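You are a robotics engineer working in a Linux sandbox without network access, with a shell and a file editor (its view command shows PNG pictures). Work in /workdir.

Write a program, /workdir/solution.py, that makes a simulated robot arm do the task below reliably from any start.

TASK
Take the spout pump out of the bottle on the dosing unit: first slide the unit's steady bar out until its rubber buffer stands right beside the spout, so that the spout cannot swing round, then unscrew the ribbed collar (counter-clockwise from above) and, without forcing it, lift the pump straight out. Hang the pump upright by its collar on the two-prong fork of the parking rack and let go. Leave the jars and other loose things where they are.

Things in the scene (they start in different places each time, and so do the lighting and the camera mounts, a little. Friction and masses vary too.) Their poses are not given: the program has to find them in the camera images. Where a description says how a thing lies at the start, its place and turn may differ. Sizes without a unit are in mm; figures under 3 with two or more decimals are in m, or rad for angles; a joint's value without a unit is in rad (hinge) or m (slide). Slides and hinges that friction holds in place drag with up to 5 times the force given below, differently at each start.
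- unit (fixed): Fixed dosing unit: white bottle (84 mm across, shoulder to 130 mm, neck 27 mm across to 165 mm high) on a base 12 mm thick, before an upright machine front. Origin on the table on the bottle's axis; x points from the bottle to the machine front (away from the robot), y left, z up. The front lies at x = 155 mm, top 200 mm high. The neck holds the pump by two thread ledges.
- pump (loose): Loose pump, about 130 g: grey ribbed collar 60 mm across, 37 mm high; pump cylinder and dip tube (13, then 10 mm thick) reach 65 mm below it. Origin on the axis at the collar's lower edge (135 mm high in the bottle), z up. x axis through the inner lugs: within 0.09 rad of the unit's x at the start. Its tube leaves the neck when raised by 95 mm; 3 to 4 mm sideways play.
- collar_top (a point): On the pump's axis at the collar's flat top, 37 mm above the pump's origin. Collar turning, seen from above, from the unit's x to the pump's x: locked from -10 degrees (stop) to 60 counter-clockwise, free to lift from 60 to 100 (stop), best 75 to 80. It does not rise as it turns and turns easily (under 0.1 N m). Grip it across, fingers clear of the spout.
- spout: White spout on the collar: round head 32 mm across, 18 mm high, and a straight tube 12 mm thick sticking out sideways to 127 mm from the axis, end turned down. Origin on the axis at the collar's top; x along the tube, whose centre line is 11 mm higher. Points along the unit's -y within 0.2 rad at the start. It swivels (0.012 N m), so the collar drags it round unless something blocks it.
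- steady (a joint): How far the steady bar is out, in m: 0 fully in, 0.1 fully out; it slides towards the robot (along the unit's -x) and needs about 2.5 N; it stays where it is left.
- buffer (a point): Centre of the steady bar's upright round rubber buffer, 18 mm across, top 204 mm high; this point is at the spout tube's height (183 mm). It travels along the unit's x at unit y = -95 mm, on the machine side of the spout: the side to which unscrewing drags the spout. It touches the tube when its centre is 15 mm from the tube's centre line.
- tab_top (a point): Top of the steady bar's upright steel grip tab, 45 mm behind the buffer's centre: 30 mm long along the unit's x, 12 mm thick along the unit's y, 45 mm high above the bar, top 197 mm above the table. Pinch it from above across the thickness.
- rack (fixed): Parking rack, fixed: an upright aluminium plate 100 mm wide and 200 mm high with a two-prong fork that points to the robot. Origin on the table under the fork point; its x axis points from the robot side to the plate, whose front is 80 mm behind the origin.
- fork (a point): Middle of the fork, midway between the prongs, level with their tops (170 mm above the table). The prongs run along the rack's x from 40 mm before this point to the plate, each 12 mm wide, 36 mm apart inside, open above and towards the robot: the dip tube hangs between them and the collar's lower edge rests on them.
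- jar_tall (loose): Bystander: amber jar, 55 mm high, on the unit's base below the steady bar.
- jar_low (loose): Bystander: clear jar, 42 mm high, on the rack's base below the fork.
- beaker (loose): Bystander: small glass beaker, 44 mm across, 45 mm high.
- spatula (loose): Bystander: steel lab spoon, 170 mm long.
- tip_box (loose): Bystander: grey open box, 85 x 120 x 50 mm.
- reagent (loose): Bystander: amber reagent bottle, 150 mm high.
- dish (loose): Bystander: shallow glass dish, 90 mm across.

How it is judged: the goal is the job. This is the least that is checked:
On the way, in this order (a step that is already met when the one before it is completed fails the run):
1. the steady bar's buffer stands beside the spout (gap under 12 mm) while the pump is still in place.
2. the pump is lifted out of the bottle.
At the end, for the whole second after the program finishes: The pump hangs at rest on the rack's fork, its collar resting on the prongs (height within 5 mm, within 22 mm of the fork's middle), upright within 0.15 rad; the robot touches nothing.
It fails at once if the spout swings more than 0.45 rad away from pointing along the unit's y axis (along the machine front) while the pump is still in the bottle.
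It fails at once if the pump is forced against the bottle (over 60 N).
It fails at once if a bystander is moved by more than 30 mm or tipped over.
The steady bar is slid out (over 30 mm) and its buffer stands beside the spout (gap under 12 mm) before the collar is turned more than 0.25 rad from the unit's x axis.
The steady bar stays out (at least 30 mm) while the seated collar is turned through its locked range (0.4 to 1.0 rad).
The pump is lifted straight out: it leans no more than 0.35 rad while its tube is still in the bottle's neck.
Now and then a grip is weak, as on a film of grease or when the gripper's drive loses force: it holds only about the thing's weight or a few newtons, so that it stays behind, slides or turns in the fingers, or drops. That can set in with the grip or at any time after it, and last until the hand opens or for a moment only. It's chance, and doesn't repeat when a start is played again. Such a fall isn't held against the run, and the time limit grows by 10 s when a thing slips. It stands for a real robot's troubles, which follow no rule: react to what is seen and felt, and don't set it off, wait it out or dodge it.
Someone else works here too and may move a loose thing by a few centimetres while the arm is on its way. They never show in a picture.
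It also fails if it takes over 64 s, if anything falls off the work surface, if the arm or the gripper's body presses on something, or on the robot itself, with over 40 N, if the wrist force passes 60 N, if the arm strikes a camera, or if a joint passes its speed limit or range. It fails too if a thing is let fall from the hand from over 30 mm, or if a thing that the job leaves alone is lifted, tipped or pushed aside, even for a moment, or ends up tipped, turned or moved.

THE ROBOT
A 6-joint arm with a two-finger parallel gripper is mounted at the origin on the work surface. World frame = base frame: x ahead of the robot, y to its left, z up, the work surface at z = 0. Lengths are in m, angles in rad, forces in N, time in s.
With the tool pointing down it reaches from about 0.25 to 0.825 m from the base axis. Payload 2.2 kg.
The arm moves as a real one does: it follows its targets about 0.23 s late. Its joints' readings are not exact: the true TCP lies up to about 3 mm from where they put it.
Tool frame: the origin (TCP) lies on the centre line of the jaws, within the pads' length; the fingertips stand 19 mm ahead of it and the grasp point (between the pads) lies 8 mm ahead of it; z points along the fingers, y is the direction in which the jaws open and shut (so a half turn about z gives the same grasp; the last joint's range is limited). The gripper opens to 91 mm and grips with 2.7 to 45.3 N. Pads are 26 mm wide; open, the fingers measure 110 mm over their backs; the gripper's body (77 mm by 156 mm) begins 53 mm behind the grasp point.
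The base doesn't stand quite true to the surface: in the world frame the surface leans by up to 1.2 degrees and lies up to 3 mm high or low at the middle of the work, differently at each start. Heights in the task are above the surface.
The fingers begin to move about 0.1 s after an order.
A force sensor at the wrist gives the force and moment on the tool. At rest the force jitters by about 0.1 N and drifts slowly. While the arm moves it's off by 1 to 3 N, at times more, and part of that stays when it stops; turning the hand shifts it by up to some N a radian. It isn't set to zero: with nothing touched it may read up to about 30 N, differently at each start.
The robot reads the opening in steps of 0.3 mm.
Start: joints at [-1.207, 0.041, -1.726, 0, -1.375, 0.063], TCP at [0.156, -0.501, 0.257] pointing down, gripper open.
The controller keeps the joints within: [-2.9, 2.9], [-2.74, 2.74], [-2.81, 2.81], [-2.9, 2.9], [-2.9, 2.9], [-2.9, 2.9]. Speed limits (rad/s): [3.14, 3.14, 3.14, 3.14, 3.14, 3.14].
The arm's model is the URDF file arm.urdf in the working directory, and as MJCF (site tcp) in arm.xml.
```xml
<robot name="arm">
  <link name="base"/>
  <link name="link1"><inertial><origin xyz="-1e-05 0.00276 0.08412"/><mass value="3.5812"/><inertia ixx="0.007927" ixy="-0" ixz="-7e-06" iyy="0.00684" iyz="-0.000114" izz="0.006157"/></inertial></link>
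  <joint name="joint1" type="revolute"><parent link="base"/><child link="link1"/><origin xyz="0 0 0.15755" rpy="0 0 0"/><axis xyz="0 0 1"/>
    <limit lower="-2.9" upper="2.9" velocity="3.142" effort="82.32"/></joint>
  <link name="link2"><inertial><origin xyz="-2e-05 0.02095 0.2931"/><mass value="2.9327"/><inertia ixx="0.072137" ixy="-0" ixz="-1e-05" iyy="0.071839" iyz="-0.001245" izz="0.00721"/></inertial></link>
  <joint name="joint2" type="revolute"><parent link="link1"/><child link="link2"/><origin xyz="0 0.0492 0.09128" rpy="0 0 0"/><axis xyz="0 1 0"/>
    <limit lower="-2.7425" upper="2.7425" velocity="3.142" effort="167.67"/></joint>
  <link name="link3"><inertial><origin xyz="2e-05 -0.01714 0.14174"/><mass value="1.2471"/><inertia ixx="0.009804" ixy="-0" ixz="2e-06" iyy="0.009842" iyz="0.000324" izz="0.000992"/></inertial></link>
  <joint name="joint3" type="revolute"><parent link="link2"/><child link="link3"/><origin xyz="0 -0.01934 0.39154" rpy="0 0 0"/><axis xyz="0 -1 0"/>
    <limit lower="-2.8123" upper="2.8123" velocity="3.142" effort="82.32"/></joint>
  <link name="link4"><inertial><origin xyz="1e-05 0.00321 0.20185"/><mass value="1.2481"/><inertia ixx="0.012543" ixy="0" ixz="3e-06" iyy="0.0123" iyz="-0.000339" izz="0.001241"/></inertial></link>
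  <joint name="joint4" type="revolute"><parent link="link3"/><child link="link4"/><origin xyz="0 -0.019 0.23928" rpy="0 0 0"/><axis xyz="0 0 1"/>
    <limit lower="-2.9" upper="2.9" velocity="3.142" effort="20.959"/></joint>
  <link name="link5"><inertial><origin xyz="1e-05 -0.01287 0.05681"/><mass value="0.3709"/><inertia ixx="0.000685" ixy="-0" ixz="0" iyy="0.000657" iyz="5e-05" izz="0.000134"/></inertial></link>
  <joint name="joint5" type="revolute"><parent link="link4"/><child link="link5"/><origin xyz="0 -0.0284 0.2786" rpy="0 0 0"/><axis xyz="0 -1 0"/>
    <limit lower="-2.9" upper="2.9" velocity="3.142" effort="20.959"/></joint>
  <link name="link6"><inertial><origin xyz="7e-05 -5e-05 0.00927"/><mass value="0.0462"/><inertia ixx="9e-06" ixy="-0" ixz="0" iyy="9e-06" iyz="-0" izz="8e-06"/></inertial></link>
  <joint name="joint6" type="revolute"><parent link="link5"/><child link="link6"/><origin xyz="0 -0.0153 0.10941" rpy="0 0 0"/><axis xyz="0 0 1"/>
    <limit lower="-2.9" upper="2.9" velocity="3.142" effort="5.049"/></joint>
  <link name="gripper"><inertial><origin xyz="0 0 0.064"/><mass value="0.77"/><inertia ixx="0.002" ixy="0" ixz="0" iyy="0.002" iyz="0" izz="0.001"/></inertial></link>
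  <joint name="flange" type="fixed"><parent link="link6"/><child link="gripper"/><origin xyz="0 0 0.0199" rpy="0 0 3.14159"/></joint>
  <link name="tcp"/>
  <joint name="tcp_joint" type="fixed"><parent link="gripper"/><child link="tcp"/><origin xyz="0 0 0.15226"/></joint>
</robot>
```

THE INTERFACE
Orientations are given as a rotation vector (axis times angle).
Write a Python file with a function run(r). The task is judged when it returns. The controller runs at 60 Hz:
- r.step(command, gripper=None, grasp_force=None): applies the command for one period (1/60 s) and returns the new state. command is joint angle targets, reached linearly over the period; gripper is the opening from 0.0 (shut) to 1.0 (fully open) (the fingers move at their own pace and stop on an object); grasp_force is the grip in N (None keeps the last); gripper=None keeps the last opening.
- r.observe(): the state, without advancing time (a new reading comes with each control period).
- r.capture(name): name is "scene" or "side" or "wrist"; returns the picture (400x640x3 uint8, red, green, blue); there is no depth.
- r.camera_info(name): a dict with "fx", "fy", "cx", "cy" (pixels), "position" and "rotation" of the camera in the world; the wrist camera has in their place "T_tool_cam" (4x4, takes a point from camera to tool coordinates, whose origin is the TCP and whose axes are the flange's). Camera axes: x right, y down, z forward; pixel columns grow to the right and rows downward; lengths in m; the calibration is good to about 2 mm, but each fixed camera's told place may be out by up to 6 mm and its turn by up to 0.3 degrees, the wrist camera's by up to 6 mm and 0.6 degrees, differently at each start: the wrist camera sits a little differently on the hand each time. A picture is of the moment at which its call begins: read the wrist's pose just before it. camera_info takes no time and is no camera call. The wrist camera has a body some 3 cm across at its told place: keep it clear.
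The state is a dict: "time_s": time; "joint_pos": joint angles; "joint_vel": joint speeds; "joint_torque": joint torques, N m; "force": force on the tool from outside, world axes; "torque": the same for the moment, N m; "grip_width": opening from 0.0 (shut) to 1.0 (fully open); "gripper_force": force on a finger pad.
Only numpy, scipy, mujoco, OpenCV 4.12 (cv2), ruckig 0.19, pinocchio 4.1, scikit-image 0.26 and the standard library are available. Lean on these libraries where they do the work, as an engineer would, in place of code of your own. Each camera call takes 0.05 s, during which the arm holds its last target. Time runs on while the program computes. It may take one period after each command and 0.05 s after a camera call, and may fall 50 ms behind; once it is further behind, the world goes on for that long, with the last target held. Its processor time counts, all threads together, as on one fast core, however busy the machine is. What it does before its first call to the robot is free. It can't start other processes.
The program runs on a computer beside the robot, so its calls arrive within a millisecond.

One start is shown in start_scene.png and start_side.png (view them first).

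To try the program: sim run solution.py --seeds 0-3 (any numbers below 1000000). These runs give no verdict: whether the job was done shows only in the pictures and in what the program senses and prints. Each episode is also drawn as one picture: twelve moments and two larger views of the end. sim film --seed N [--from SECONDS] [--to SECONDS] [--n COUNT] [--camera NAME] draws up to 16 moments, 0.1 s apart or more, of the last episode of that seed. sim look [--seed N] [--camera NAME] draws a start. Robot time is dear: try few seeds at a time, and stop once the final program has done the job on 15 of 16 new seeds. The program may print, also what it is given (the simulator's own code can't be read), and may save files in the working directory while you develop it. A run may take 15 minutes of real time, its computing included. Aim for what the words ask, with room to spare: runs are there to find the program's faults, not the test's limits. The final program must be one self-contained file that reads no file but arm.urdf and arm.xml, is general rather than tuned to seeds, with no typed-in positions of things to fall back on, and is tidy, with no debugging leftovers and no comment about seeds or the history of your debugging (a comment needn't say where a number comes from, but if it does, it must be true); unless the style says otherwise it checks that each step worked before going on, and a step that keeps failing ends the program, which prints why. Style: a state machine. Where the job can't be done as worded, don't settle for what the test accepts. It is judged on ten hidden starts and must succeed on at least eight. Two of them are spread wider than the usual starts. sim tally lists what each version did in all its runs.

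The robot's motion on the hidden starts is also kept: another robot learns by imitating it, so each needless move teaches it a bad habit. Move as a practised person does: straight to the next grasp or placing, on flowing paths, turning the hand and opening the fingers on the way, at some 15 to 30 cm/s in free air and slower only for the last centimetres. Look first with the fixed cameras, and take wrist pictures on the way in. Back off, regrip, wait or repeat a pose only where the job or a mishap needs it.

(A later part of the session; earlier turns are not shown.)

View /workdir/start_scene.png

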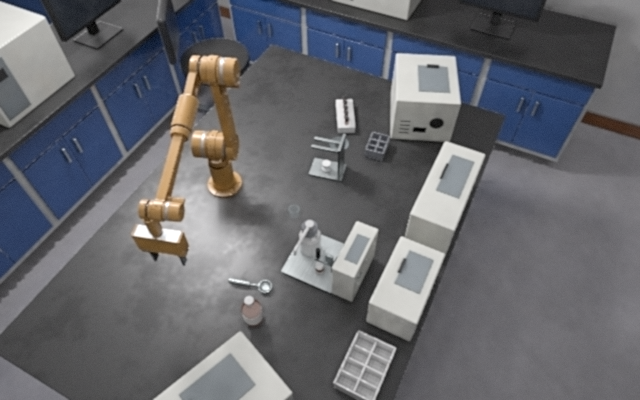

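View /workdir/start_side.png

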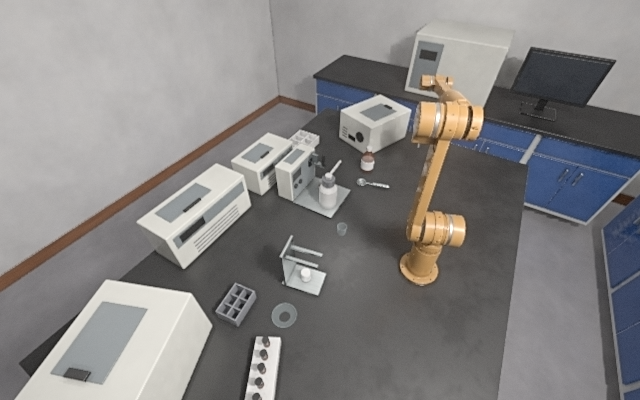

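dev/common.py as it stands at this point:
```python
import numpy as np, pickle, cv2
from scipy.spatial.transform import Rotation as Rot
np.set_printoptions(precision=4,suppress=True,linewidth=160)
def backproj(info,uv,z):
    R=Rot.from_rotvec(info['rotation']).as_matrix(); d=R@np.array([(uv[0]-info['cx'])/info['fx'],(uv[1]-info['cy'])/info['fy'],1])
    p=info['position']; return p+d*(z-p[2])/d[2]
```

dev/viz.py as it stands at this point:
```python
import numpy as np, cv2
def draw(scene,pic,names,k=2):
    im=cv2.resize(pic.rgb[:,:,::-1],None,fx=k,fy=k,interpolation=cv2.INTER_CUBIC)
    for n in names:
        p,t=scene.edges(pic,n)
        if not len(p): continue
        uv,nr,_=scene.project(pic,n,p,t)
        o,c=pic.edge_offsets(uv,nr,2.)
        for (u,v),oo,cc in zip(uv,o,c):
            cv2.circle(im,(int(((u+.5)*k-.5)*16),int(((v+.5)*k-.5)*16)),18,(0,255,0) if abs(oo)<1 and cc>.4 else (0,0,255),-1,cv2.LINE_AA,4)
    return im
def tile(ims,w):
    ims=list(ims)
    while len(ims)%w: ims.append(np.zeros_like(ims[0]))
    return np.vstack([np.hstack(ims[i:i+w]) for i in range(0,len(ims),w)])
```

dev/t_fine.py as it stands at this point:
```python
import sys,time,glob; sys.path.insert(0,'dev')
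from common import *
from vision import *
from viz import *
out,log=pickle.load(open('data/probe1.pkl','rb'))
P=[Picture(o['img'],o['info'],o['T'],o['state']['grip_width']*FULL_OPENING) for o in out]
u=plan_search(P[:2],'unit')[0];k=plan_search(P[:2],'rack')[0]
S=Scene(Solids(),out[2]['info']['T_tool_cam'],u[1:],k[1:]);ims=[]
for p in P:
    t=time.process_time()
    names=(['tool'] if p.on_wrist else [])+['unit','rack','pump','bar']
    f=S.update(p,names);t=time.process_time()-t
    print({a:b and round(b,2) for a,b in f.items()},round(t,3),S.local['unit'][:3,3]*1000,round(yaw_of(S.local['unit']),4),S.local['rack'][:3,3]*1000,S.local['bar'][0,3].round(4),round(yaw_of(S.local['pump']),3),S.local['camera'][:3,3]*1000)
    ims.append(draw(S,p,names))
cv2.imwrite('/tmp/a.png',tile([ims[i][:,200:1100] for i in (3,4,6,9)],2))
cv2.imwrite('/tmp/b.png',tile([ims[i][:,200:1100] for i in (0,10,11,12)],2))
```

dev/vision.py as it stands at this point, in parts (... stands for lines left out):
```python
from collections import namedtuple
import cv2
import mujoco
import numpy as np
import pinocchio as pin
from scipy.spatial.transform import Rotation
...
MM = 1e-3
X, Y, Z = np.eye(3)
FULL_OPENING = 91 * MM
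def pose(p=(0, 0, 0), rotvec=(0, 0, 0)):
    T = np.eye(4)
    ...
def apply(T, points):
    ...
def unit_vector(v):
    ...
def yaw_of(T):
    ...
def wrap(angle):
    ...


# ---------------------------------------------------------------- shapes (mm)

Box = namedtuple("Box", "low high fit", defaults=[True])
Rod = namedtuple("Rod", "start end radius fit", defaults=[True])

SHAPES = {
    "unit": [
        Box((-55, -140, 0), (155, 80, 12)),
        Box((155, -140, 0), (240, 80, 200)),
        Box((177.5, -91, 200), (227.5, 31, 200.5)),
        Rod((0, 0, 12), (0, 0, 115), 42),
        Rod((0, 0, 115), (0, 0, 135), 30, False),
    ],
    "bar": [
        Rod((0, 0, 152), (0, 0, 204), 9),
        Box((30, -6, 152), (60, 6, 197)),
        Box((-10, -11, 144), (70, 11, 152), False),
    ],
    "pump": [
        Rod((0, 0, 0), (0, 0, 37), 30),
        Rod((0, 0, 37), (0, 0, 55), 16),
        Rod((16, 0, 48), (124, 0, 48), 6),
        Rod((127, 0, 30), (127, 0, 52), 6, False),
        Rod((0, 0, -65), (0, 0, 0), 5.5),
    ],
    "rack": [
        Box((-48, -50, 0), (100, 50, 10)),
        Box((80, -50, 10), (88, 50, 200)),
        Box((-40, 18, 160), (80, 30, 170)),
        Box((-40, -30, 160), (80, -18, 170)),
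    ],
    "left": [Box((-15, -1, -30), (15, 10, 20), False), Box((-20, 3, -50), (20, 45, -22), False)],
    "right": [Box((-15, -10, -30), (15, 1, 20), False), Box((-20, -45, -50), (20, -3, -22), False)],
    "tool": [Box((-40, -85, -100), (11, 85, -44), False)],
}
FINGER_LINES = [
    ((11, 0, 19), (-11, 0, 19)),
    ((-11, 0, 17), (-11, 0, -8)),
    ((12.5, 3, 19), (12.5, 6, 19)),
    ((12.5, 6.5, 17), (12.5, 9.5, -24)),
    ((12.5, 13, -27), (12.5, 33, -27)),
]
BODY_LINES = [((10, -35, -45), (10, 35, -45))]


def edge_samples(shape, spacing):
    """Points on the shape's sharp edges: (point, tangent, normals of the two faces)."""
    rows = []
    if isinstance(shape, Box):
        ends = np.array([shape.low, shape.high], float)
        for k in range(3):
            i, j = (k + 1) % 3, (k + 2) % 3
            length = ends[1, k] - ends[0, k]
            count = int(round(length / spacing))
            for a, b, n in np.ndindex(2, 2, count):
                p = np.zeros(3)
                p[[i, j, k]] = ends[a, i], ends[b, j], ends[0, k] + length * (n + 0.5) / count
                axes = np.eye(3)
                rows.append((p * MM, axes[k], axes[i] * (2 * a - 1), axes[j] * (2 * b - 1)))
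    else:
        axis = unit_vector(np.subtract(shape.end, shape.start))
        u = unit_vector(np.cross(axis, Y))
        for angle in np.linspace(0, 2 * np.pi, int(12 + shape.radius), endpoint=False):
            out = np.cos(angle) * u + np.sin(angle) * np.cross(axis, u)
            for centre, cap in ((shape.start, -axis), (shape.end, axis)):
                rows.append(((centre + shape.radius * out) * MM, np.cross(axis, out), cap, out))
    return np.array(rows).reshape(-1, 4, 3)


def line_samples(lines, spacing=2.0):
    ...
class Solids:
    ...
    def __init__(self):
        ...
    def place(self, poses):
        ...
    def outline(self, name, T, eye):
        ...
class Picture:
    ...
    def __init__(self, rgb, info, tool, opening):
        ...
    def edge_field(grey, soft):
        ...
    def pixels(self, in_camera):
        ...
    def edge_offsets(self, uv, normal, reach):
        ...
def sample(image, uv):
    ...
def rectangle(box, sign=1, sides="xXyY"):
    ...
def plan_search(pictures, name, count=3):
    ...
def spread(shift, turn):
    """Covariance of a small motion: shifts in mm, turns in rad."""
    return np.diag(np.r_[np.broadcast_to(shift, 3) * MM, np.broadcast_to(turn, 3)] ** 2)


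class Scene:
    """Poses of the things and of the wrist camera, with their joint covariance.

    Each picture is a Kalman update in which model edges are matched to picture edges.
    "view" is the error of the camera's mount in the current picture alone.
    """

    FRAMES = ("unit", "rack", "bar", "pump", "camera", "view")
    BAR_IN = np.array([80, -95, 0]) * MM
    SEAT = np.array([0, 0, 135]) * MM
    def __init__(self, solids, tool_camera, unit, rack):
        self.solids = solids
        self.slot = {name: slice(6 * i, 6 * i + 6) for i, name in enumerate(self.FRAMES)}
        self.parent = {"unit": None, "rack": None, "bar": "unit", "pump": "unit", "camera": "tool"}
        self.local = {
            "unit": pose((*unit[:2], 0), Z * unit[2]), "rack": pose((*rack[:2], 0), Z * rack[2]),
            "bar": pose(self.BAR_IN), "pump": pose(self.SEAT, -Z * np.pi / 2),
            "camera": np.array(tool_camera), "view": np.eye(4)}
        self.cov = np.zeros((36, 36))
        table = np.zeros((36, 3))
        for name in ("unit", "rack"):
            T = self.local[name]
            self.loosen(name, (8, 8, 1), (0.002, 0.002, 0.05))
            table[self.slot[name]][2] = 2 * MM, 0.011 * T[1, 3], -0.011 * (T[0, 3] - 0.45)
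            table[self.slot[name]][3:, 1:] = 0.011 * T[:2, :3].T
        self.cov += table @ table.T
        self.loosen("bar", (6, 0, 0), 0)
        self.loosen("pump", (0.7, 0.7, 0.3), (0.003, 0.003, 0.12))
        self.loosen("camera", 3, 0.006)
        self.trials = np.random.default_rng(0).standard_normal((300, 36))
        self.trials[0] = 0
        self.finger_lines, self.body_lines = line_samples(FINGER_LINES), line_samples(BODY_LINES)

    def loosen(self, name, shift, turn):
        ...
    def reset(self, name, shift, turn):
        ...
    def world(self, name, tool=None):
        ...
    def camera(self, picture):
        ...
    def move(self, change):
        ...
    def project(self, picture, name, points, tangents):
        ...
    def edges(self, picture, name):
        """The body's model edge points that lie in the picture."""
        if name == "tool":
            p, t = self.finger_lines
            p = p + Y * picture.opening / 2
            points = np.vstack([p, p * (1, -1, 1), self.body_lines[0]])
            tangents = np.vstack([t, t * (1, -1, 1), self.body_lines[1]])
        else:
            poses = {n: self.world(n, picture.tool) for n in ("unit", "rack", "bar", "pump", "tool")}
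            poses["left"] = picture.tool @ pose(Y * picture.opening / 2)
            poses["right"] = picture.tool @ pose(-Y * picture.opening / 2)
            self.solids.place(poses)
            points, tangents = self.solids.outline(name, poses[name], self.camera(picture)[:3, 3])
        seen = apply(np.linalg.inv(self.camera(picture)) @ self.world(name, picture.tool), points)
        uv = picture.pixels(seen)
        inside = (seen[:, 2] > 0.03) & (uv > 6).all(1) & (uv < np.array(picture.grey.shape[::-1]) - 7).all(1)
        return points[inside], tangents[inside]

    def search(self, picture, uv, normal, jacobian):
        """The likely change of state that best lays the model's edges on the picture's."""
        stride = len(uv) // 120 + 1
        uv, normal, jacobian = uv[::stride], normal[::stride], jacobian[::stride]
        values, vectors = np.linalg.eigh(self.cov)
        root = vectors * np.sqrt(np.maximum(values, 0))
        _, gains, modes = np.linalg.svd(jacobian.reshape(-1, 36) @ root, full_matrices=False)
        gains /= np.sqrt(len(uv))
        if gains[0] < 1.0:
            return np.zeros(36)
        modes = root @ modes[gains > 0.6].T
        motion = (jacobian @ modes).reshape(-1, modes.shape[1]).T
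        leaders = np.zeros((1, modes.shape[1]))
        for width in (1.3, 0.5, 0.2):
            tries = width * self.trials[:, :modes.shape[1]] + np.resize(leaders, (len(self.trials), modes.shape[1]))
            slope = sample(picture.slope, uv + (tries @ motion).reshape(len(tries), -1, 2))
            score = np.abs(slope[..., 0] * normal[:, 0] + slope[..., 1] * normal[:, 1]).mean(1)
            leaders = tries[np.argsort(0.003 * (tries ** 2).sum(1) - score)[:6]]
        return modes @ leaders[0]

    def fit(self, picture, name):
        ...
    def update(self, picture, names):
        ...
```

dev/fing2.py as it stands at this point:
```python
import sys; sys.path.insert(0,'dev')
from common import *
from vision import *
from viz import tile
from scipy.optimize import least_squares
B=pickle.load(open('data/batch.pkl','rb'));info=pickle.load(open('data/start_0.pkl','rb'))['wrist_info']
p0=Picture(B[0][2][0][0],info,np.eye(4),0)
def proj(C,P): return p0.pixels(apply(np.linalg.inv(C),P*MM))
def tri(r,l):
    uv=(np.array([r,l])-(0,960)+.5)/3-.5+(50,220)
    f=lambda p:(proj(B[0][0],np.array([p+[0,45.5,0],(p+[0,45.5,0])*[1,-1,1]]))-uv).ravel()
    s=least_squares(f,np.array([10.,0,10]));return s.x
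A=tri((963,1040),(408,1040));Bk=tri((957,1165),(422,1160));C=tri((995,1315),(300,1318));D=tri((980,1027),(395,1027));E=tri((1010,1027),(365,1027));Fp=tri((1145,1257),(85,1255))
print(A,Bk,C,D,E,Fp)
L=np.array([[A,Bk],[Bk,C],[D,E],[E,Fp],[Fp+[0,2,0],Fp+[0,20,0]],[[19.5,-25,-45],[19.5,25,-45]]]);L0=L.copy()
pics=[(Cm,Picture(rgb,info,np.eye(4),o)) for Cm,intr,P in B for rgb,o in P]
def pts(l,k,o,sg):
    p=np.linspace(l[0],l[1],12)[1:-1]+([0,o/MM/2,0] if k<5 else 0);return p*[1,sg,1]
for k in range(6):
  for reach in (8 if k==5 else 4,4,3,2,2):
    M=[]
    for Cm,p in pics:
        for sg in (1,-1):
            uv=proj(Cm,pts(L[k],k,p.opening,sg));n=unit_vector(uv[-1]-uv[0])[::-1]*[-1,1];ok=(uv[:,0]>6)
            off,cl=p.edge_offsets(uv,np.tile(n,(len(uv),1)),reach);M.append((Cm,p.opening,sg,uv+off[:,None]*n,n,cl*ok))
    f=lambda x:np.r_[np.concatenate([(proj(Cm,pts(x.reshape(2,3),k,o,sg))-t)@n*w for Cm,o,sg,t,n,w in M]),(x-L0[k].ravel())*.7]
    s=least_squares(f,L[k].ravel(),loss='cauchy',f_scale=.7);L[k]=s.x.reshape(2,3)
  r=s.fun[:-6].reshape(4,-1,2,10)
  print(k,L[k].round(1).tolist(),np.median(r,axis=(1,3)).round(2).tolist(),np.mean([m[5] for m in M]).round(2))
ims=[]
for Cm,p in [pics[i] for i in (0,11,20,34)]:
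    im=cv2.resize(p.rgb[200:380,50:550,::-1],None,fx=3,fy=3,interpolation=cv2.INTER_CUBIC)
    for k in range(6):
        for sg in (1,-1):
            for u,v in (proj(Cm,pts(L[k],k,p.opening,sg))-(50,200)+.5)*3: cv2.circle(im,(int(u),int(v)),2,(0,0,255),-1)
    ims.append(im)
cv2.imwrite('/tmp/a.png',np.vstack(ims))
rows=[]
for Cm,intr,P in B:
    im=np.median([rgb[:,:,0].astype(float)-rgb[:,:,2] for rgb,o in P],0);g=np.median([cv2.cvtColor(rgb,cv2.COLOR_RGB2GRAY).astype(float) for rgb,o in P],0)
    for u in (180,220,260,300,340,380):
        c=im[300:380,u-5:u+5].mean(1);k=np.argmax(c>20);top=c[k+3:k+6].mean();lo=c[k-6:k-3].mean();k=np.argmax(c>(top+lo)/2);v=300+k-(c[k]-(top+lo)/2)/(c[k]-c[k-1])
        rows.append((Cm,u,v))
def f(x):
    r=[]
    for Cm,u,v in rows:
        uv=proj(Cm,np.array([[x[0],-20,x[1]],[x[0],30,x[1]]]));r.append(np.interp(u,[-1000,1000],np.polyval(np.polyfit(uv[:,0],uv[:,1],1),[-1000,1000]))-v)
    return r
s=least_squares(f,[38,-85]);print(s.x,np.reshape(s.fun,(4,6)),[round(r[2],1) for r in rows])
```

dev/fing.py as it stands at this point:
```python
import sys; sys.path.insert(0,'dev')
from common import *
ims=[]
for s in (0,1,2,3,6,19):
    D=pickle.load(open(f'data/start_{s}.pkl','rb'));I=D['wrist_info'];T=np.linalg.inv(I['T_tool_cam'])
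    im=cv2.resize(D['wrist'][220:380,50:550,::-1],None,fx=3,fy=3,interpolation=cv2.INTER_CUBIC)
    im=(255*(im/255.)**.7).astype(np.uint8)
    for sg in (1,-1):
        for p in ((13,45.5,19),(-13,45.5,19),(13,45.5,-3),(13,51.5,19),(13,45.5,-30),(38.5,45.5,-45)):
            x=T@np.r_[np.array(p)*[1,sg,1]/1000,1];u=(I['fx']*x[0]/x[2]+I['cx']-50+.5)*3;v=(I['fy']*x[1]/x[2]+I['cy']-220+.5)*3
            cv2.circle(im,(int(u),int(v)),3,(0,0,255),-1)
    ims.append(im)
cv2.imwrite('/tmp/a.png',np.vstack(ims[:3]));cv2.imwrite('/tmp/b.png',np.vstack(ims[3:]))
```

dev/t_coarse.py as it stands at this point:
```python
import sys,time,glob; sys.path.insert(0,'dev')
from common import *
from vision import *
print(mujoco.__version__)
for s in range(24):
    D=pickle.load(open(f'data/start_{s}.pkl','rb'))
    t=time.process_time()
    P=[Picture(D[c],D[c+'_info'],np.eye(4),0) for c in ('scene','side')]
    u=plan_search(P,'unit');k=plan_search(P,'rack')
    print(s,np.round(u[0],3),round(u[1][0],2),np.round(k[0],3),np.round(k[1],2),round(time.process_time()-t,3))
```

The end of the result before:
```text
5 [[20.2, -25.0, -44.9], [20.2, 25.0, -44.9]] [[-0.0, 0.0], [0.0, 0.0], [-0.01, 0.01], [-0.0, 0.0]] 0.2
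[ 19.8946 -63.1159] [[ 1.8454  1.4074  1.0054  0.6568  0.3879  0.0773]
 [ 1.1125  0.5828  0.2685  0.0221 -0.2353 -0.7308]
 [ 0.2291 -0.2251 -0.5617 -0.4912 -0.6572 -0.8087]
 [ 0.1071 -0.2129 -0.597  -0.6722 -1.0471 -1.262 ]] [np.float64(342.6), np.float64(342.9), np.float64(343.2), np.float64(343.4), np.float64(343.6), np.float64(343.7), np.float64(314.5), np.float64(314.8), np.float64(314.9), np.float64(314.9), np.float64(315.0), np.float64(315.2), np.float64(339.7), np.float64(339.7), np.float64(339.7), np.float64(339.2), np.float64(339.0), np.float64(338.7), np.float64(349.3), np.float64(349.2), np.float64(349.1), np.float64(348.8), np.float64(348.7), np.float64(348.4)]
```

```bash
cd /workdir; cat > dev/ident.py <<'E'
import sys,glob; sys.path.insert(0,'dev')
from common import *
from scipy.optimize import least_squares
from scipy import signal
for fn in sorted(glob.glob('data/probe[12]*.pkl')):
    out,log=pickle.load(open(fn,'rb'))
    t=np.array([l[2]['time_s'] for l in log]);k=np.round((t-t[0])*60).astype(int);c=np.array([l[0] for l in log]);q=np.array([l[2]['joint_pos'] for l in log])
    C=c[np.searchsorted(k,np.arange(k[-1]+1),'right')-1];tt=np.arange(len(C))/60
    for j in (0,2,5):
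        def f(x):
            u=np.interp(tt-x[0],tt,C[:,j]-C[0,j]);y=signal.lsim(([1],np.polymul([x[1],1],[x[2],1])),u,tt)[1]+C[0,j]
            return y[k]-q[:,j]
        s=least_squares(f,[.05,.12,.04],bounds=([0,.001,.001],[.3,.3,.3]));print(fn,j,s.x,s.fun.std().round(4))
D=pickle.load(open('data/start_1.pkl','rb'))
def tri(a,b):
    A=np.zeros((3,3));B=np.zeros(3)
    for I,uv in ((D['scene_info'],a),(D['side_info'],b)):
        p=I['position'];d=backproj(I,uv,0)-p;d/=np.linalg.norm(d);M=np.eye(3)-np.outer(d,d);A+=M;B+=M@p
    return np.linalg.solve(A,B)
for z in (0,.15,.25): print(z,[backproj(D['scene_info'],uv,z) for uv in ((240,333),(368,328),(408,243),(396,145))])
E
python dev/ident.py
```

```text
data/probe1.pkl 0 [0.0749 0.1282 0.0228] 0.0017
data/probe1.pkl 2 [0.0943 0.1348 0.001 ] 0.0038
data/probe1.pkl 5 [0.0333 0.1272 0.0615] 0.0006
data/probe2_0.422.pkl 0 [0.0687 0.1301 0.0281] 0.0031
data/probe2_0.422.pkl 2 [0.0953 0.145  0.001 ] 0.0037
data/probe2_0.422.pkl 5 [0.0283 0.1207 0.0726] 0.001
data/probe2_0.466.pkl 0 [0.0687 0.1294 0.0289] 0.0032
data/probe2_0.466.pkl 2 [0.095 0.144 0.001] 0.0036
data/probe2_0.466.pkl 5 [0.0286 0.1213 0.0718] 0.001
data/probe2_0.526.pkl 0 [0.065  0.1254 0.0352] 0.0031
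data/probe2_0.526.pkl 2 [0.0955 0.143  0.001 ] 0.004
data/probe2_0.526.pkl 5 [0.0288 0.1215 0.0714] 0.0009
0 [array([ 0.4331, -0.5438,  0.    ]), array([ 0.825 , -0.3125,  0.    ]), array([0.8157, 0.0915, 0.    ]), array([0.5592, 0.5813, 0.    ])]
0.15 [array([ 0.487 , -0.5872,  0.15  ]), array([ 0.8429, -0.3772,  0.15  ]), array([ 0.8344, -0.0103,  0.15  ]), array([0.6015, 0.4345, 0.15  ])]
0.25 [array([ 0.5229, -0.6161,  0.25  ]), array([ 0.8548, -0.4203,  0.25  ]), array([ 0.8469, -0.0782,  0.25  ]), array([0.6297, 0.3366, 0.25  ])]
```

```bash
cd /workdir; python - <<'E'
s=open('dev/vision.py').read()
a=s.index('SHAPES = {');b=s.index('def edge_samples')
s=s[:a]+'''SHAPES = {
    "unit": [
        Box((-60.5, -140.7, 4), (154, 80.7, 12)),
        Box((155.5, -139.7, 0), (240.5, 79.7, 198.5)),
        Box((178.5, -90, 200), (228.5, 30, 200.8)),
        Rod((0, 0, 12), (0, 0, 114), 42, False),
        Rod((0, 0, 114), (0, 0, 130), 32, False),
    ],
    "bar": [
        Rod((0, 0, 152), (0, 0, 203.5), 8.5),
        Box((30.5, -6, 152), (60, 6, 196.5)),
        Box((-10, -11, 144), (70, 11, 152), False),
    ],
    "pump": [
        Rod((0, 0, 2), (0, 0, 37), 30),
        Rod((0, 0, 37), (0, 0, 54.5), 16),
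        Rod((16, 0, 48), (124, 0, 48), 6.2),
        Rod((127, 0, 30), (127, 0, 52), 6, False),
        Rod((0, 0, -65), (0, 0, 2), 5.5),
    ],
    "rack": [
        Box((-50.7, -50.7, 3), (100.7, 50.7, 10.5)),
        Box((80, -49.6, 10), (89.7, 49.6, 200)),
        Box((-40, 18, 160.5), (80, 30, 170)),
        Box((-40, -30, 160.5), (80, -18, 170)),
    ],
    "left": [Box((-14, -1.5, -40), (14, 12, 21), False), Box((-14, 3, -62), (14, 42, -38), False)],
    "right": [Box((-14, -12, -40), (14, 1.5, 21), False), Box((-14, -42, -62), (14, -3, -38), False)],
    "tool": [Box((-38, -80, -110), (21, 80, -62), False)],
}
# The hand's outline in the wrist picture, in tool axes; a finger's y counts from its pad.
FINGER_LINES = [
    ((11.4, 0.6, 17.7), (-10.4, -0.4, 14.4)),
    ((-9.2, -0.7, 16.2), (-9.7, -0.5, -14)),
    ((12.5, 4.0, 20.7), (12.5, 8.5, 20.7)),
    ((13, 8.9, 20.7), (13, 10.7, -36)),
    ((13, 15, -42.9), (11.7, 31.6, -40.7)),
]
HOUSING_LINES = [((20.05, -22, -63.1), (19.8, 35, -63.1))]


'''+s[b:]
s=s.replace('BODY_LINES','HOUSING_LINES').replace('body_lines','housing_lines').replace('np.array([80, -95, 0])','np.array([81, -95, 0])')
open('dev/vision.py','w').write(s)
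E
cat > dev/t_tool.py <<'E'
import sys,time,glob; sys.path.insert(0,'dev')
from common import *
from vision import *
from viz import *
sol=Solids();ims=[]
B=pickle.load(open('data/batch.pkl','rb'));info=pickle.load(open('data/start_0.pkl','rb'))['wrist_info']
for C,_,P in B:
    E=[]
    for rgb,o in P:
        S=Scene(sol,info['T_tool_cam'],(.5,0,0),(.5,.3,0));p=Picture(rgb,info,np.eye(4),o);f=S.update(p,['tool'])
        E.append(np.r_[(S.local['camera']@np.linalg.inv(C)@[0,0,0,1])[:3]*1000,f['tool']])
    print(np.round(E,1).T)
for s in range(24):
    D=pickle.load(open(f'data/start_{s}.pkl','rb'))
    S=Scene(sol,info['T_tool_cam'],(.5,0,0),(.5,.3,0));p=Picture(D['wrist'],info,np.eye(4),.091);f=S.update(p,['tool'])
    print(s,round(f['tool'],2),pin.log6(np.linalg.inv(info['T_tool_cam'])@S.local['camera']).vector*1000)
    ims.append(draw(S,p,['tool'],1)[200:380,40:560])
cv2.imwrite('/tmp/a.png',tile(ims,3))
E
python dev/t_tool.py
```

View /tmp/a.png

```text
[[-0.1 -0.4 -0.6  0.1 -0.5 -0.   0.1 -0.2  0.3 -0.5]
 [ 0.1 -0.3 -0.2  0.  -7.6  0.1  0.   0.2  0.1  0. ]
 [ 6.3  0.5  0.7 -0.1  0.5  0.1 -0.2  6.6 -0.4  0.4]
 [ 0.7  0.6  0.6  0.7  0.5  0.8  0.8  0.7  0.8  0.5]]
[[ 0.4 -0.   0.6  0.3  0.1 -0.   0.4  0.3  0.1  0.3]
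 [-0.3 -0.1  0.3  0.1 -0.2  0.1 -0.  -0.   0.1 -0.1]
 [ 3.5 -0.6 -1.2 -0.4  3.7 -0.2  4.8  0.  -0.4  3.4]
 [ 0.7  0.5  0.8  0.7  0.5  0.7  0.7  0.8  0.8  0.6]]
[[-0.   0.  -0.3  0.3 -0.4  0.3  0.3 -0.2 -0.1  0.6]
 [ 0.2 -0.  -0.2 -0.2  0.   0.  -0.1 -0.2 -0.1 -0.2]
 [-0.5 -0.6 -0.  -0.3 -0.1 -0.4 -0.2  0.  -0.1 -1.1]
 [ 0.8  0.6  0.6  0.7  0.8  0.8  0.7  0.7  0.8  0.6]]
[[-1.1 -1.2  1.8 -1.3 -1.6 -1.3 -0.8 -0.9 -1.3  4.7]
 [ 0.1  0.1  3.6  0.3  0.2  0.2  0.3  0.1  0.1  5.7]
 [ 1.4  1.4  1.1  1.   8.6  1.4  0.8  1.   1.2  0.8]
 [ 0.8  0.4  0.6  0.4  0.5  0.7  0.8  0.8  0.6  0.5]]
0 0.91 [-2.2103 -1.8558  1.6704  3.8123  1.8987  5.4667]
1 0.63 [ 3.3162 -1.013   0.2893  4.018   2.6989  0.0778]
2 0.76 [-1.0648 -2.8479 -1.4152  1.6409 -1.2653 -4.7993]
3 0.78 [-0.7244  1.3277  2.8317  3.9431  3.9821  6.374 ]
4 0.88 [-0.2876  4.2279 -4.3002  4.4925  0.9458  8.0363]
5 0.88 [-1.4265  6.1295 -1.1287  0.2298 -1.1056  2.3354]
6 0.67 [-1.8487  0.3345  4.3508  6.2738 -0.9077  1.1255]
7 0.52 [ 0.8501 -0.423   5.2539  1.4125  2.5717  3.065 ]
8 0.9 [ 1.6503 -0.4647  1.031   0.7763 -2.1375 -7.6444]
9 0.87 [-2.5106  0.2878  2.1485 -2.463  -2.5094 -1.4139]
10 0.67 [ 3.4118 -1.0462 -3.3913  3.9742  0.9638  0.9283]
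11 0.87 [-1.5565 -2.4124 -2.9868  4.1421 -4.689  -4.699 ]
12 0.82 [-0.0123  2.576   4.4765  1.7721  1.8104  2.148 ]
13 0.9 [-3.0604 -0.1279  3.2726 -2.1059 -2.145  -2.273 ]
14 0.79 [-1.8362 -1.1513  1.0692  2.9311  1.5065  2.9672]
15 0.51 [ 4.2005  1.727   3.2743  5.3358  3.7054 -3.0486]
16 0.78 [ 0.4688 -2.5268  1.9216  1.7365  0.2747 -0.7555]
17 0.81 [ 0.5963  3.5988  4.5609  1.8522 -0.8768 -5.6003]
18 0.68 [-0.9009 -3.0534  3.5829  3.7349 -2.7384 -5.376 ]
19 0.81 [ 2.335  -0.5037  0.0225 -1.3189  1.0594 -2.5752]
20 0.79 [-0.5808  1.0738  2.6885  0.5074  0.9258  2.333 ]
21 0.8 [-0.3593  2.7323  1.9699  2.0133 -0.7788  0.2251]
22 0.86 [-0.9909 -0.6444 -1.906   0.5094  1.087   5.5704]
23 0.71 [-1.0184 -0.8449  4.621   4.1909 -0.7492 -3.6767]
```

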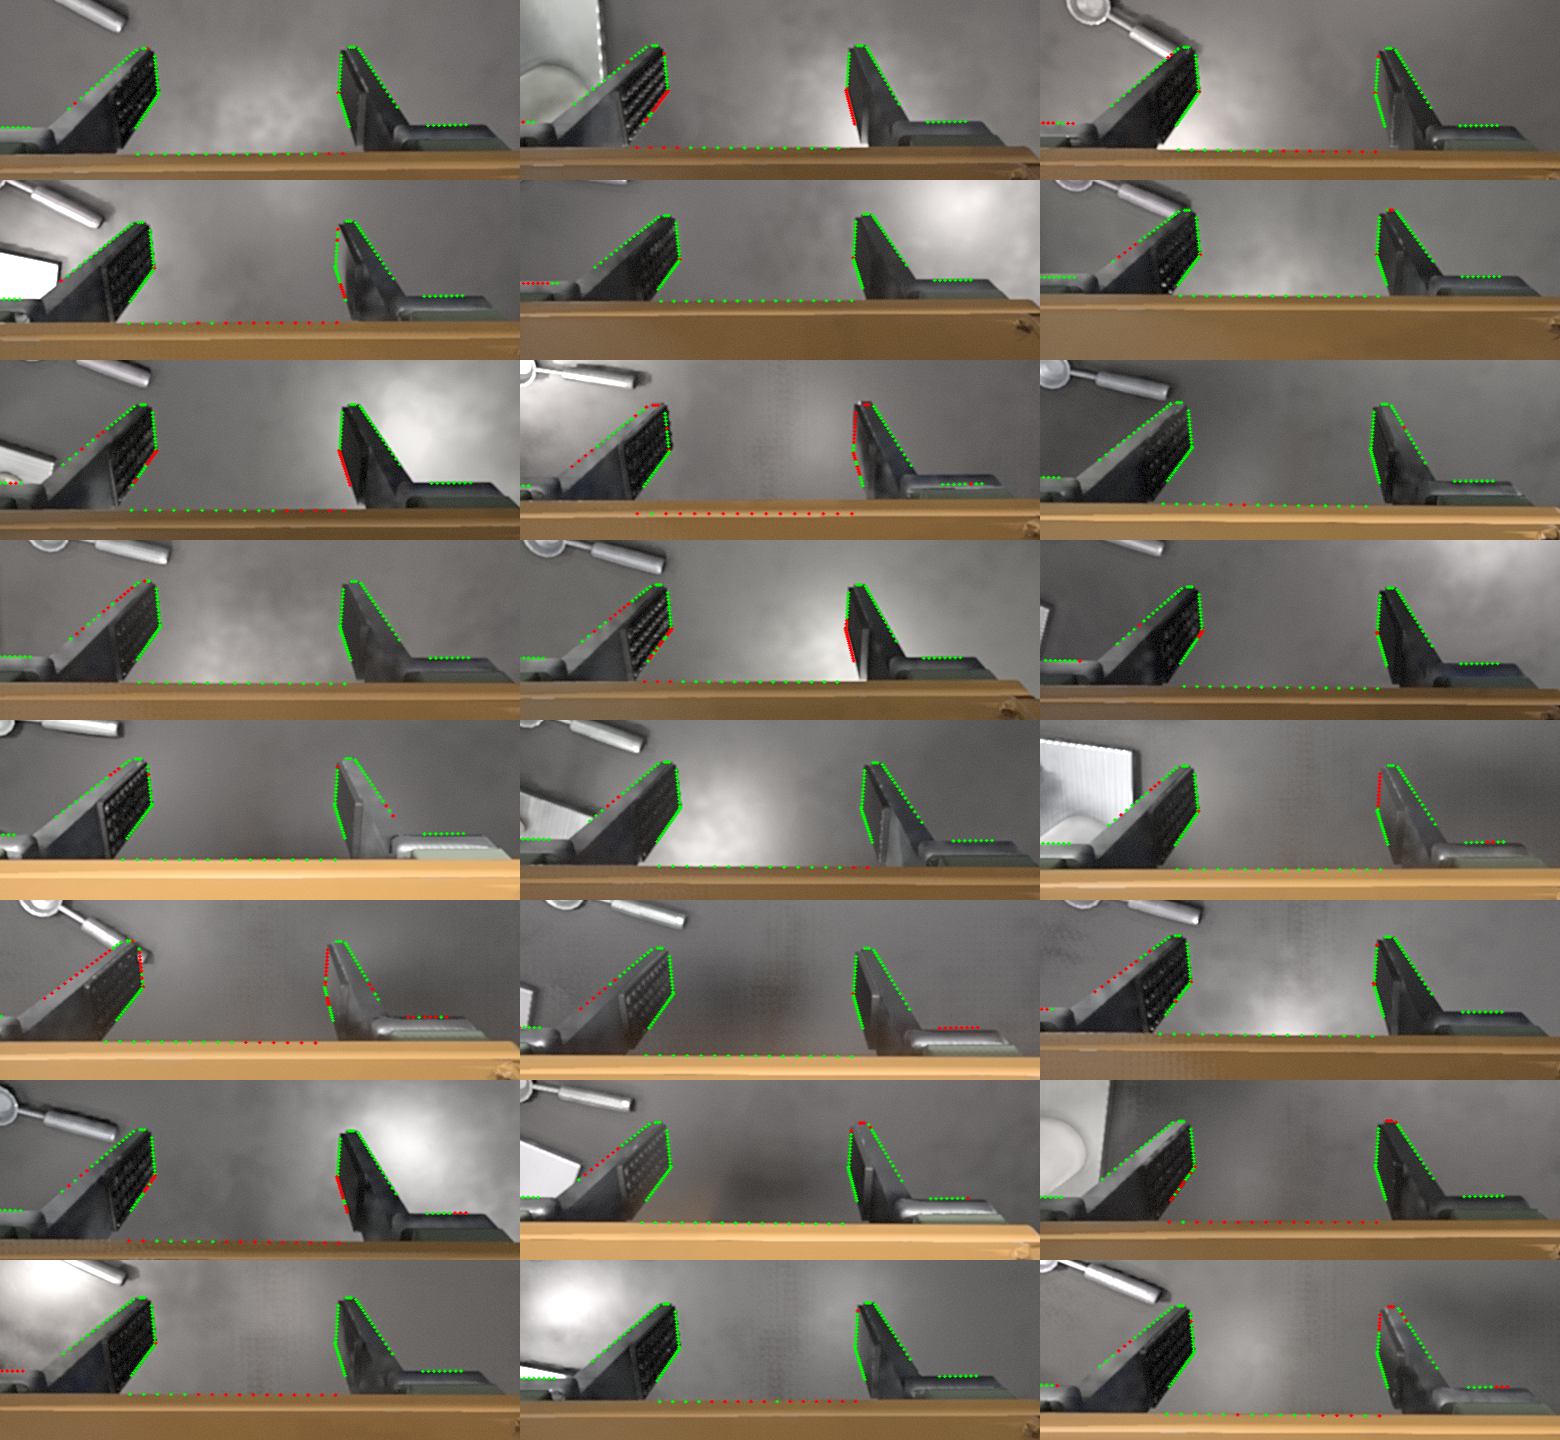

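```bash
cd /workdir; python - <<'E'
s=open('dev/vision.py').read()
a=s.index('        leaders = np.zeros((1, modes');b=s.index('    def fit(')
s=s[:a]+'''        size = modes.shape[1]

        def merit(tries):
            slope = sample(picture.slope, uv + (tries @ motion).reshape(len(tries), -1, 2))
            across = np.abs(slope[..., 0] * normal[:, 0] + slope[..., 1] * normal[:, 1])
            return (across * across).mean(1) - 0.003 * (tries ** 2).sum(1)

        tries = 1.2 * self.trials[:250 * int(min(gains[0] / 2 + 1, size)), :size]
        leaders = tries[np.argsort(-merit(tries))[:12]]
        for pixels, keep in ((1.5, 8), (1.0, 4), (0.6, 2), (0.4, 1)):
            tries = leaders[:, None] + self.trials[:240 // len(leaders), :size] * np.minimum(pixels / gains[:size], 0.6)
            score = merit(tries.reshape(-1, size)).reshape(len(leaders), -1)
            leaders = tries[np.arange(len(leaders)), score.argmax(1)][np.argsort(-score.max(1))[:keep]]
        return modes @ leaders[0]

'''+s[b:]
s=s.replace('standard_normal((300, 36))','standard_normal((2000, 36))')
s=s.replace('''        motion = (jacobian @ modes).reshape(-1, modes.shape[1]).T
''','''        motion = (jacobian @ modes).reshape(-1, modes.shape[1]).T.astype(np.float32)
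        uv, normal = uv.astype(np.float32), normal.astype(np.float32)
''').replace('uv + (tries @ motion)','uv + (tries.astype(np.float32) @ motion)')
open('dev/vision.py','w').write(s)
E
python dev/t_tool.py;  OMP_NUM_THREADS=1 python dev/t_fine.py
```

```text
[[-0.1 -0.4 -0.6  0.1 -0.3 -0.   0.1 -0.2  0.3 -0.5]
 [ 0.1 -0.3 -0.2  0.  -7.6  0.1  0.   0.2  0.1  0. ]
 [ 6.3  0.5  0.7 -0.1  0.3  0.1 -0.2  6.6 -0.4  0.4]
 [ 0.7  0.6  0.6  0.7  0.5  0.8  0.8  0.7  0.8  0.5]]
[[ 0.4 -0.   0.6  0.4 -0.4 -0.   0.4  0.3  0.1  0.4]
 [-0.3 -0.   0.4  0.1  0.1  0.1 -0.2  0.   0.1  0.1]
 [ 3.5 -0.6 -1.2 -0.5  0.1 -0.2  5.2  0.  -0.4 -0.5]
 [ 0.7  0.5  0.8  0.7  0.6  0.7  0.8  0.8  0.8  0.7]]
[[-0.   0.  -0.3  0.3 -0.4  0.3  0.3 -0.2 -0.1  0.5]
 [ 0.2 -0.  -0.2 -0.2  0.   0.  -0.1 -0.2 -0.1 -0.1]
 [-0.5 -0.7 -0.1 -0.2 -0.1 -0.4 -0.2  0.  -0.1 -0.9]
 [ 0.8  0.6  0.6  0.6  0.8  0.8  0.7  0.7  0.8  0.5]]
[[-1.1 -1.3 -1.  -1.3 -1.3 -1.3 -0.8 -0.9 -1.3 -1.2]
 [ 0.1  0.1  0.1  0.3  0.3  0.2  0.3  0.1  0.1 -0.1]
 [ 1.4  1.5  1.3  1.   1.1  1.4  0.8  1.   1.2  1.5]
 [ 0.7  0.4  0.7  0.4  0.5  0.7  0.8  0.8  0.6  0.6]]
0 0.91 [-2.2132 -1.8497  1.6761  3.8351  1.9245  5.4517]
1 0.63 [ 3.31   -1.0136  0.2804  4.0525  2.7534  0.0847]
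2 0.76 [-1.0688 -2.8472 -1.4118  1.6101 -1.2421 -4.7907]
3 0.78 [-0.7117  1.3106  2.8124  3.8398  3.9566  6.3812]
4 0.88 [-0.3097  4.2059 -4.3206  4.3245  0.981   7.9206]
5 0.88 [-1.425   6.1342 -1.133   0.287  -1.0847  2.4105]
6 0.67 [-1.8602  0.3119  4.3265  6.1501 -0.8604  1.085 ]
7 0.68 [1.1009 1.1904 0.9256 4.1417 2.024  3.9018]
8 0.9 [ 1.6727 -0.4658  1.055   0.6813 -2.2383 -7.623 ]
9 0.87 [-2.4875  0.2736  2.1556 -2.6386 -2.6858 -1.3914]
10 0.67 [ 3.38   -1.0175 -3.34    4.0474  0.9763  0.9812]
11 0.87 [-1.5565 -2.4188 -3.0008  4.1186 -4.7076 -4.7823]
12 0.82 [0.0045 2.5799 4.4821 1.7986 1.7252 2.1195]
13 0.9 [-3.0657 -0.1372  3.2627 -2.1518 -2.1272 -2.2975]
14 0.79 [-1.8392 -1.1508  1.0673  2.9371  1.5307  2.9182]
15 0.61 [ 4.3857  1.7944  3.3555  3.4592  4.4954 -0.2819]
16 0.78 [ 0.4578 -2.5051  1.9359  1.8998  0.3009 -0.7956]
17 0.81 [ 0.5834  3.6038  4.5737  1.8618 -0.8143 -5.6419]
18 0.66 [-0.9211 -3.1865  3.6508  3.1071 -2.835  -6.1584]
19 0.81 [ 2.3453 -0.5019  0.0303 -1.3168  0.9957 -2.5936]
20 0.79 [-0.5767  1.067   2.6796  0.4552  0.8863  2.3162]
21 0.8 [-0.3527  2.7193  1.9952  1.8929 -0.7629  0.3186]
22 0.86 [-0.988  -0.6434 -1.8996  0.508   1.071   5.5624]
23 0.71 [-1.0126 -0.8293  4.598   4.2513 -0.719  -3.5183]
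{'unit': 0.87, 'rack': 0.72, 'pump': 0.75, 'bar': 0.48} 0.059 [ 448.104  -154.7362   -0.7905] -0.1708 [495.1298 325.603    2.8076] 0.0797 -1.585 [  74.8681   19.1282 -131.9985]
{'unit': 0.88, 'rack': 0.93, 'pump': 0.91, 'bar': 0.66} 0.03 [ 452.1127 -154.9579   -1.0035] -0.1724 [499.6074 323.2975   3.4377] 0.0803 -1.571 [  74.8681   19.1282 -131.9985]
{'tool': 0.81, 'unit': 0.73, 'rack': None, 'pump': None, 'bar': None} 0.019 [ 452.6699 -157.2371   -1.4049] -0.171 [500.108  321.4654   2.6424] 0.0802 -1.572 [  75.6164   21.5034 -131.9938]
{'tool': 0.74, 'unit': 0.79, 'rack': None, 'pump': 0.6, 'bar': 0.65} 0.028 [ 453.8067 -155.5378   -1.7658] -0.173 [500.7124 322.8506   3.0941] 0.081 -1.57 [  75.9514   21.5911 -131.8367]
{'tool': 0.61, 'unit': 0.85, 'rack': None, 'pump': 0.91, 'bar': 0.45} 0.022 [ 453.8913 -156.1981   -0.8761] -0.1731 [500.6512 322.1179   3.8203] 0.081 -1.571 [  75.9035   21.5595 -131.8312]
{'tool': 0.59, 'unit': 0.84, 'rack': None, 'pump': 0.71, 'bar': 0.78} 0.027 [ 454.1622 -155.9721   -1.2289] -0.1731 [500.7962 322.3217   3.647 ] 0.0808 -1.57 [  75.7913   21.6284 -131.758 ]
{'tool': 0.6, 'unit': 0.73, 'rack': None, 'pump': 0.65, 'bar': 0.58} 0.028 [ 454.1406 -155.9182   -1.2122] -0.1729 [500.7998 322.3353   3.7781] 0.0808 -1.57 [  75.8062   21.6488 -131.74  ]
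{'tool': 0.53, 'unit': 0.88, 'rack': None, 'pump': 0.64, 'bar': None} 0.019 [ 454.2594 -156.1566   -1.3828] -0.1734 [500.9091 322.142    3.4511] 0.0808 -1.567 [  75.824    21.5906 -131.7375]
{'tool': 0.68, 'unit': 0.82, 'rack': 0.89, 'pump': 0.6, 'bar': 0.67} 0.031 [ 454.3508 -156.1945   -1.3731] -0.1733 [500.381  322.3543   3.4039] 0.0808 -1.567 [  75.83     21.609  -131.7529]
{'tool': 0.8, 'unit': 0.75, 'rack': None, 'pump': 0.74, 'bar': 0.6} 0.028 [ 454.2494 -156.069    -1.1924] -0.1733 [500.2776 322.4483   3.6812] 0.0808 -1.567 [  75.8892   21.6923 -131.725 ]
{'tool': 0.64, 'unit': 0.86, 'rack': 0.78, 'pump': None, 'bar': None} 0.024 [ 454.2917 -156.0611   -1.2236] -0.1738 [500.53   321.4106   4.6081] 0.0808 -1.568 [  75.9009   21.7459 -131.7081]
{'tool': 0.77, 'unit': None, 'rack': 0.79, 'pump': None, 'bar': None} 0.015 [ 454.4033 -156.056    -1.1953] -0.1739 [500.9976 321.1725   5.1201] 0.0808 -1.568 [  75.8775   21.7837 -131.7235]
{'tool': 0.45, 'unit': None, 'rack': 0.72, 'pump': None, 'bar': None} 0.015 [ 454.3979 -156.0655   -1.1829] -0.174 [501.2421 320.9766   5.25  ] 0.0808 -1.568 [  75.8774   21.8035 -131.7129]
```

```bash
cd /workdir; sed -i 's/    ((13, 8.9, 20.7), (13, 10.7, -36)),/    ((13, 8.9, 20.7), (13, 10.7, -36)),\n    ((13, 3.3, 20.7), (13, 3.3, -36)),/' dev/vision.py; python dev/t_tool.py | head -16;  sed -i 's/L=np.array(\[\[A,Bk\],/L=np.array([[[13,3.3,20.7],[13,3.3,-36]],/' dev/fing2.py; python dev/fing2.py | sed -n 2p
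```

```text
[[ 0.6 -0.1 -0.5  0.2 -0.5  1.1  0.2 -0.1  0.3 -0. ]
 [ 0.7 -0.4 -0.2  0.1 -7.4 -0.3  0.   0.2  0.1  0.5]
 [ 5.3  0.   0.6 -0.2  0.6 -1.6 -0.3  6.3 -0.4 -0.3]
 [ 0.6  0.6  0.5  0.6  0.5  0.7  0.6  0.6  0.7  0.5]]
[[ 0.4  0.2  0.6  0.3  0.1  0.1  0.4  0.3  0.1  0.3]
 [-0.3  0.1  0.4  0.1 -0.2  0.2 -0.2  0.   0.  -0.1]
 [ 3.4 -1.  -1.1 -0.5  5.5 -0.2  5.2 -0.1 -0.4  3.5]
 [ 0.6  0.4  0.8  0.7  0.5  0.6  0.7  0.7  0.7  0.6]]
[[ 0.2  0.4 -0.1  0.2 -0.3  0.4  0.3 -0.1  0.   1.2]
 [ 0.3  0.   0.  -0.2  0.   0.1 -0.1 -0.1 -0.  -0.3]
 [-0.8 -1.1 -0.2 -0.2 -0.3 -0.5 -0.3 -0.3 -0.3 -1.8]
 [ 0.7  0.6  0.6  0.5  0.7  0.7  0.6  0.6  0.7  0.5]]
[[-0.9 -0.3 -1.  -0.8 -1.4 -0.2 -0.9 -0.9 -0.9 -0.8]
 [ 0.1 -0.1  0.2  0.6  0.4 -0.4  0.2  0.1  0.2  0.5]
 [ 1.1  0.   1.2  0.4  6.3 -0.1  0.8  1.   0.6  0.7]
 [ 0.6  0.4  0.6  0.4  0.5  0.6  0.7  0.7  0.5  0.6]]
0 [[11.2, 2.8, 20.7], [13.3, 2.6, -36.0]] [[-0.17, -0.18], [-0.11, 0.3], [-0.1, 0.07], [0.77, 0.0]] 0.87
```

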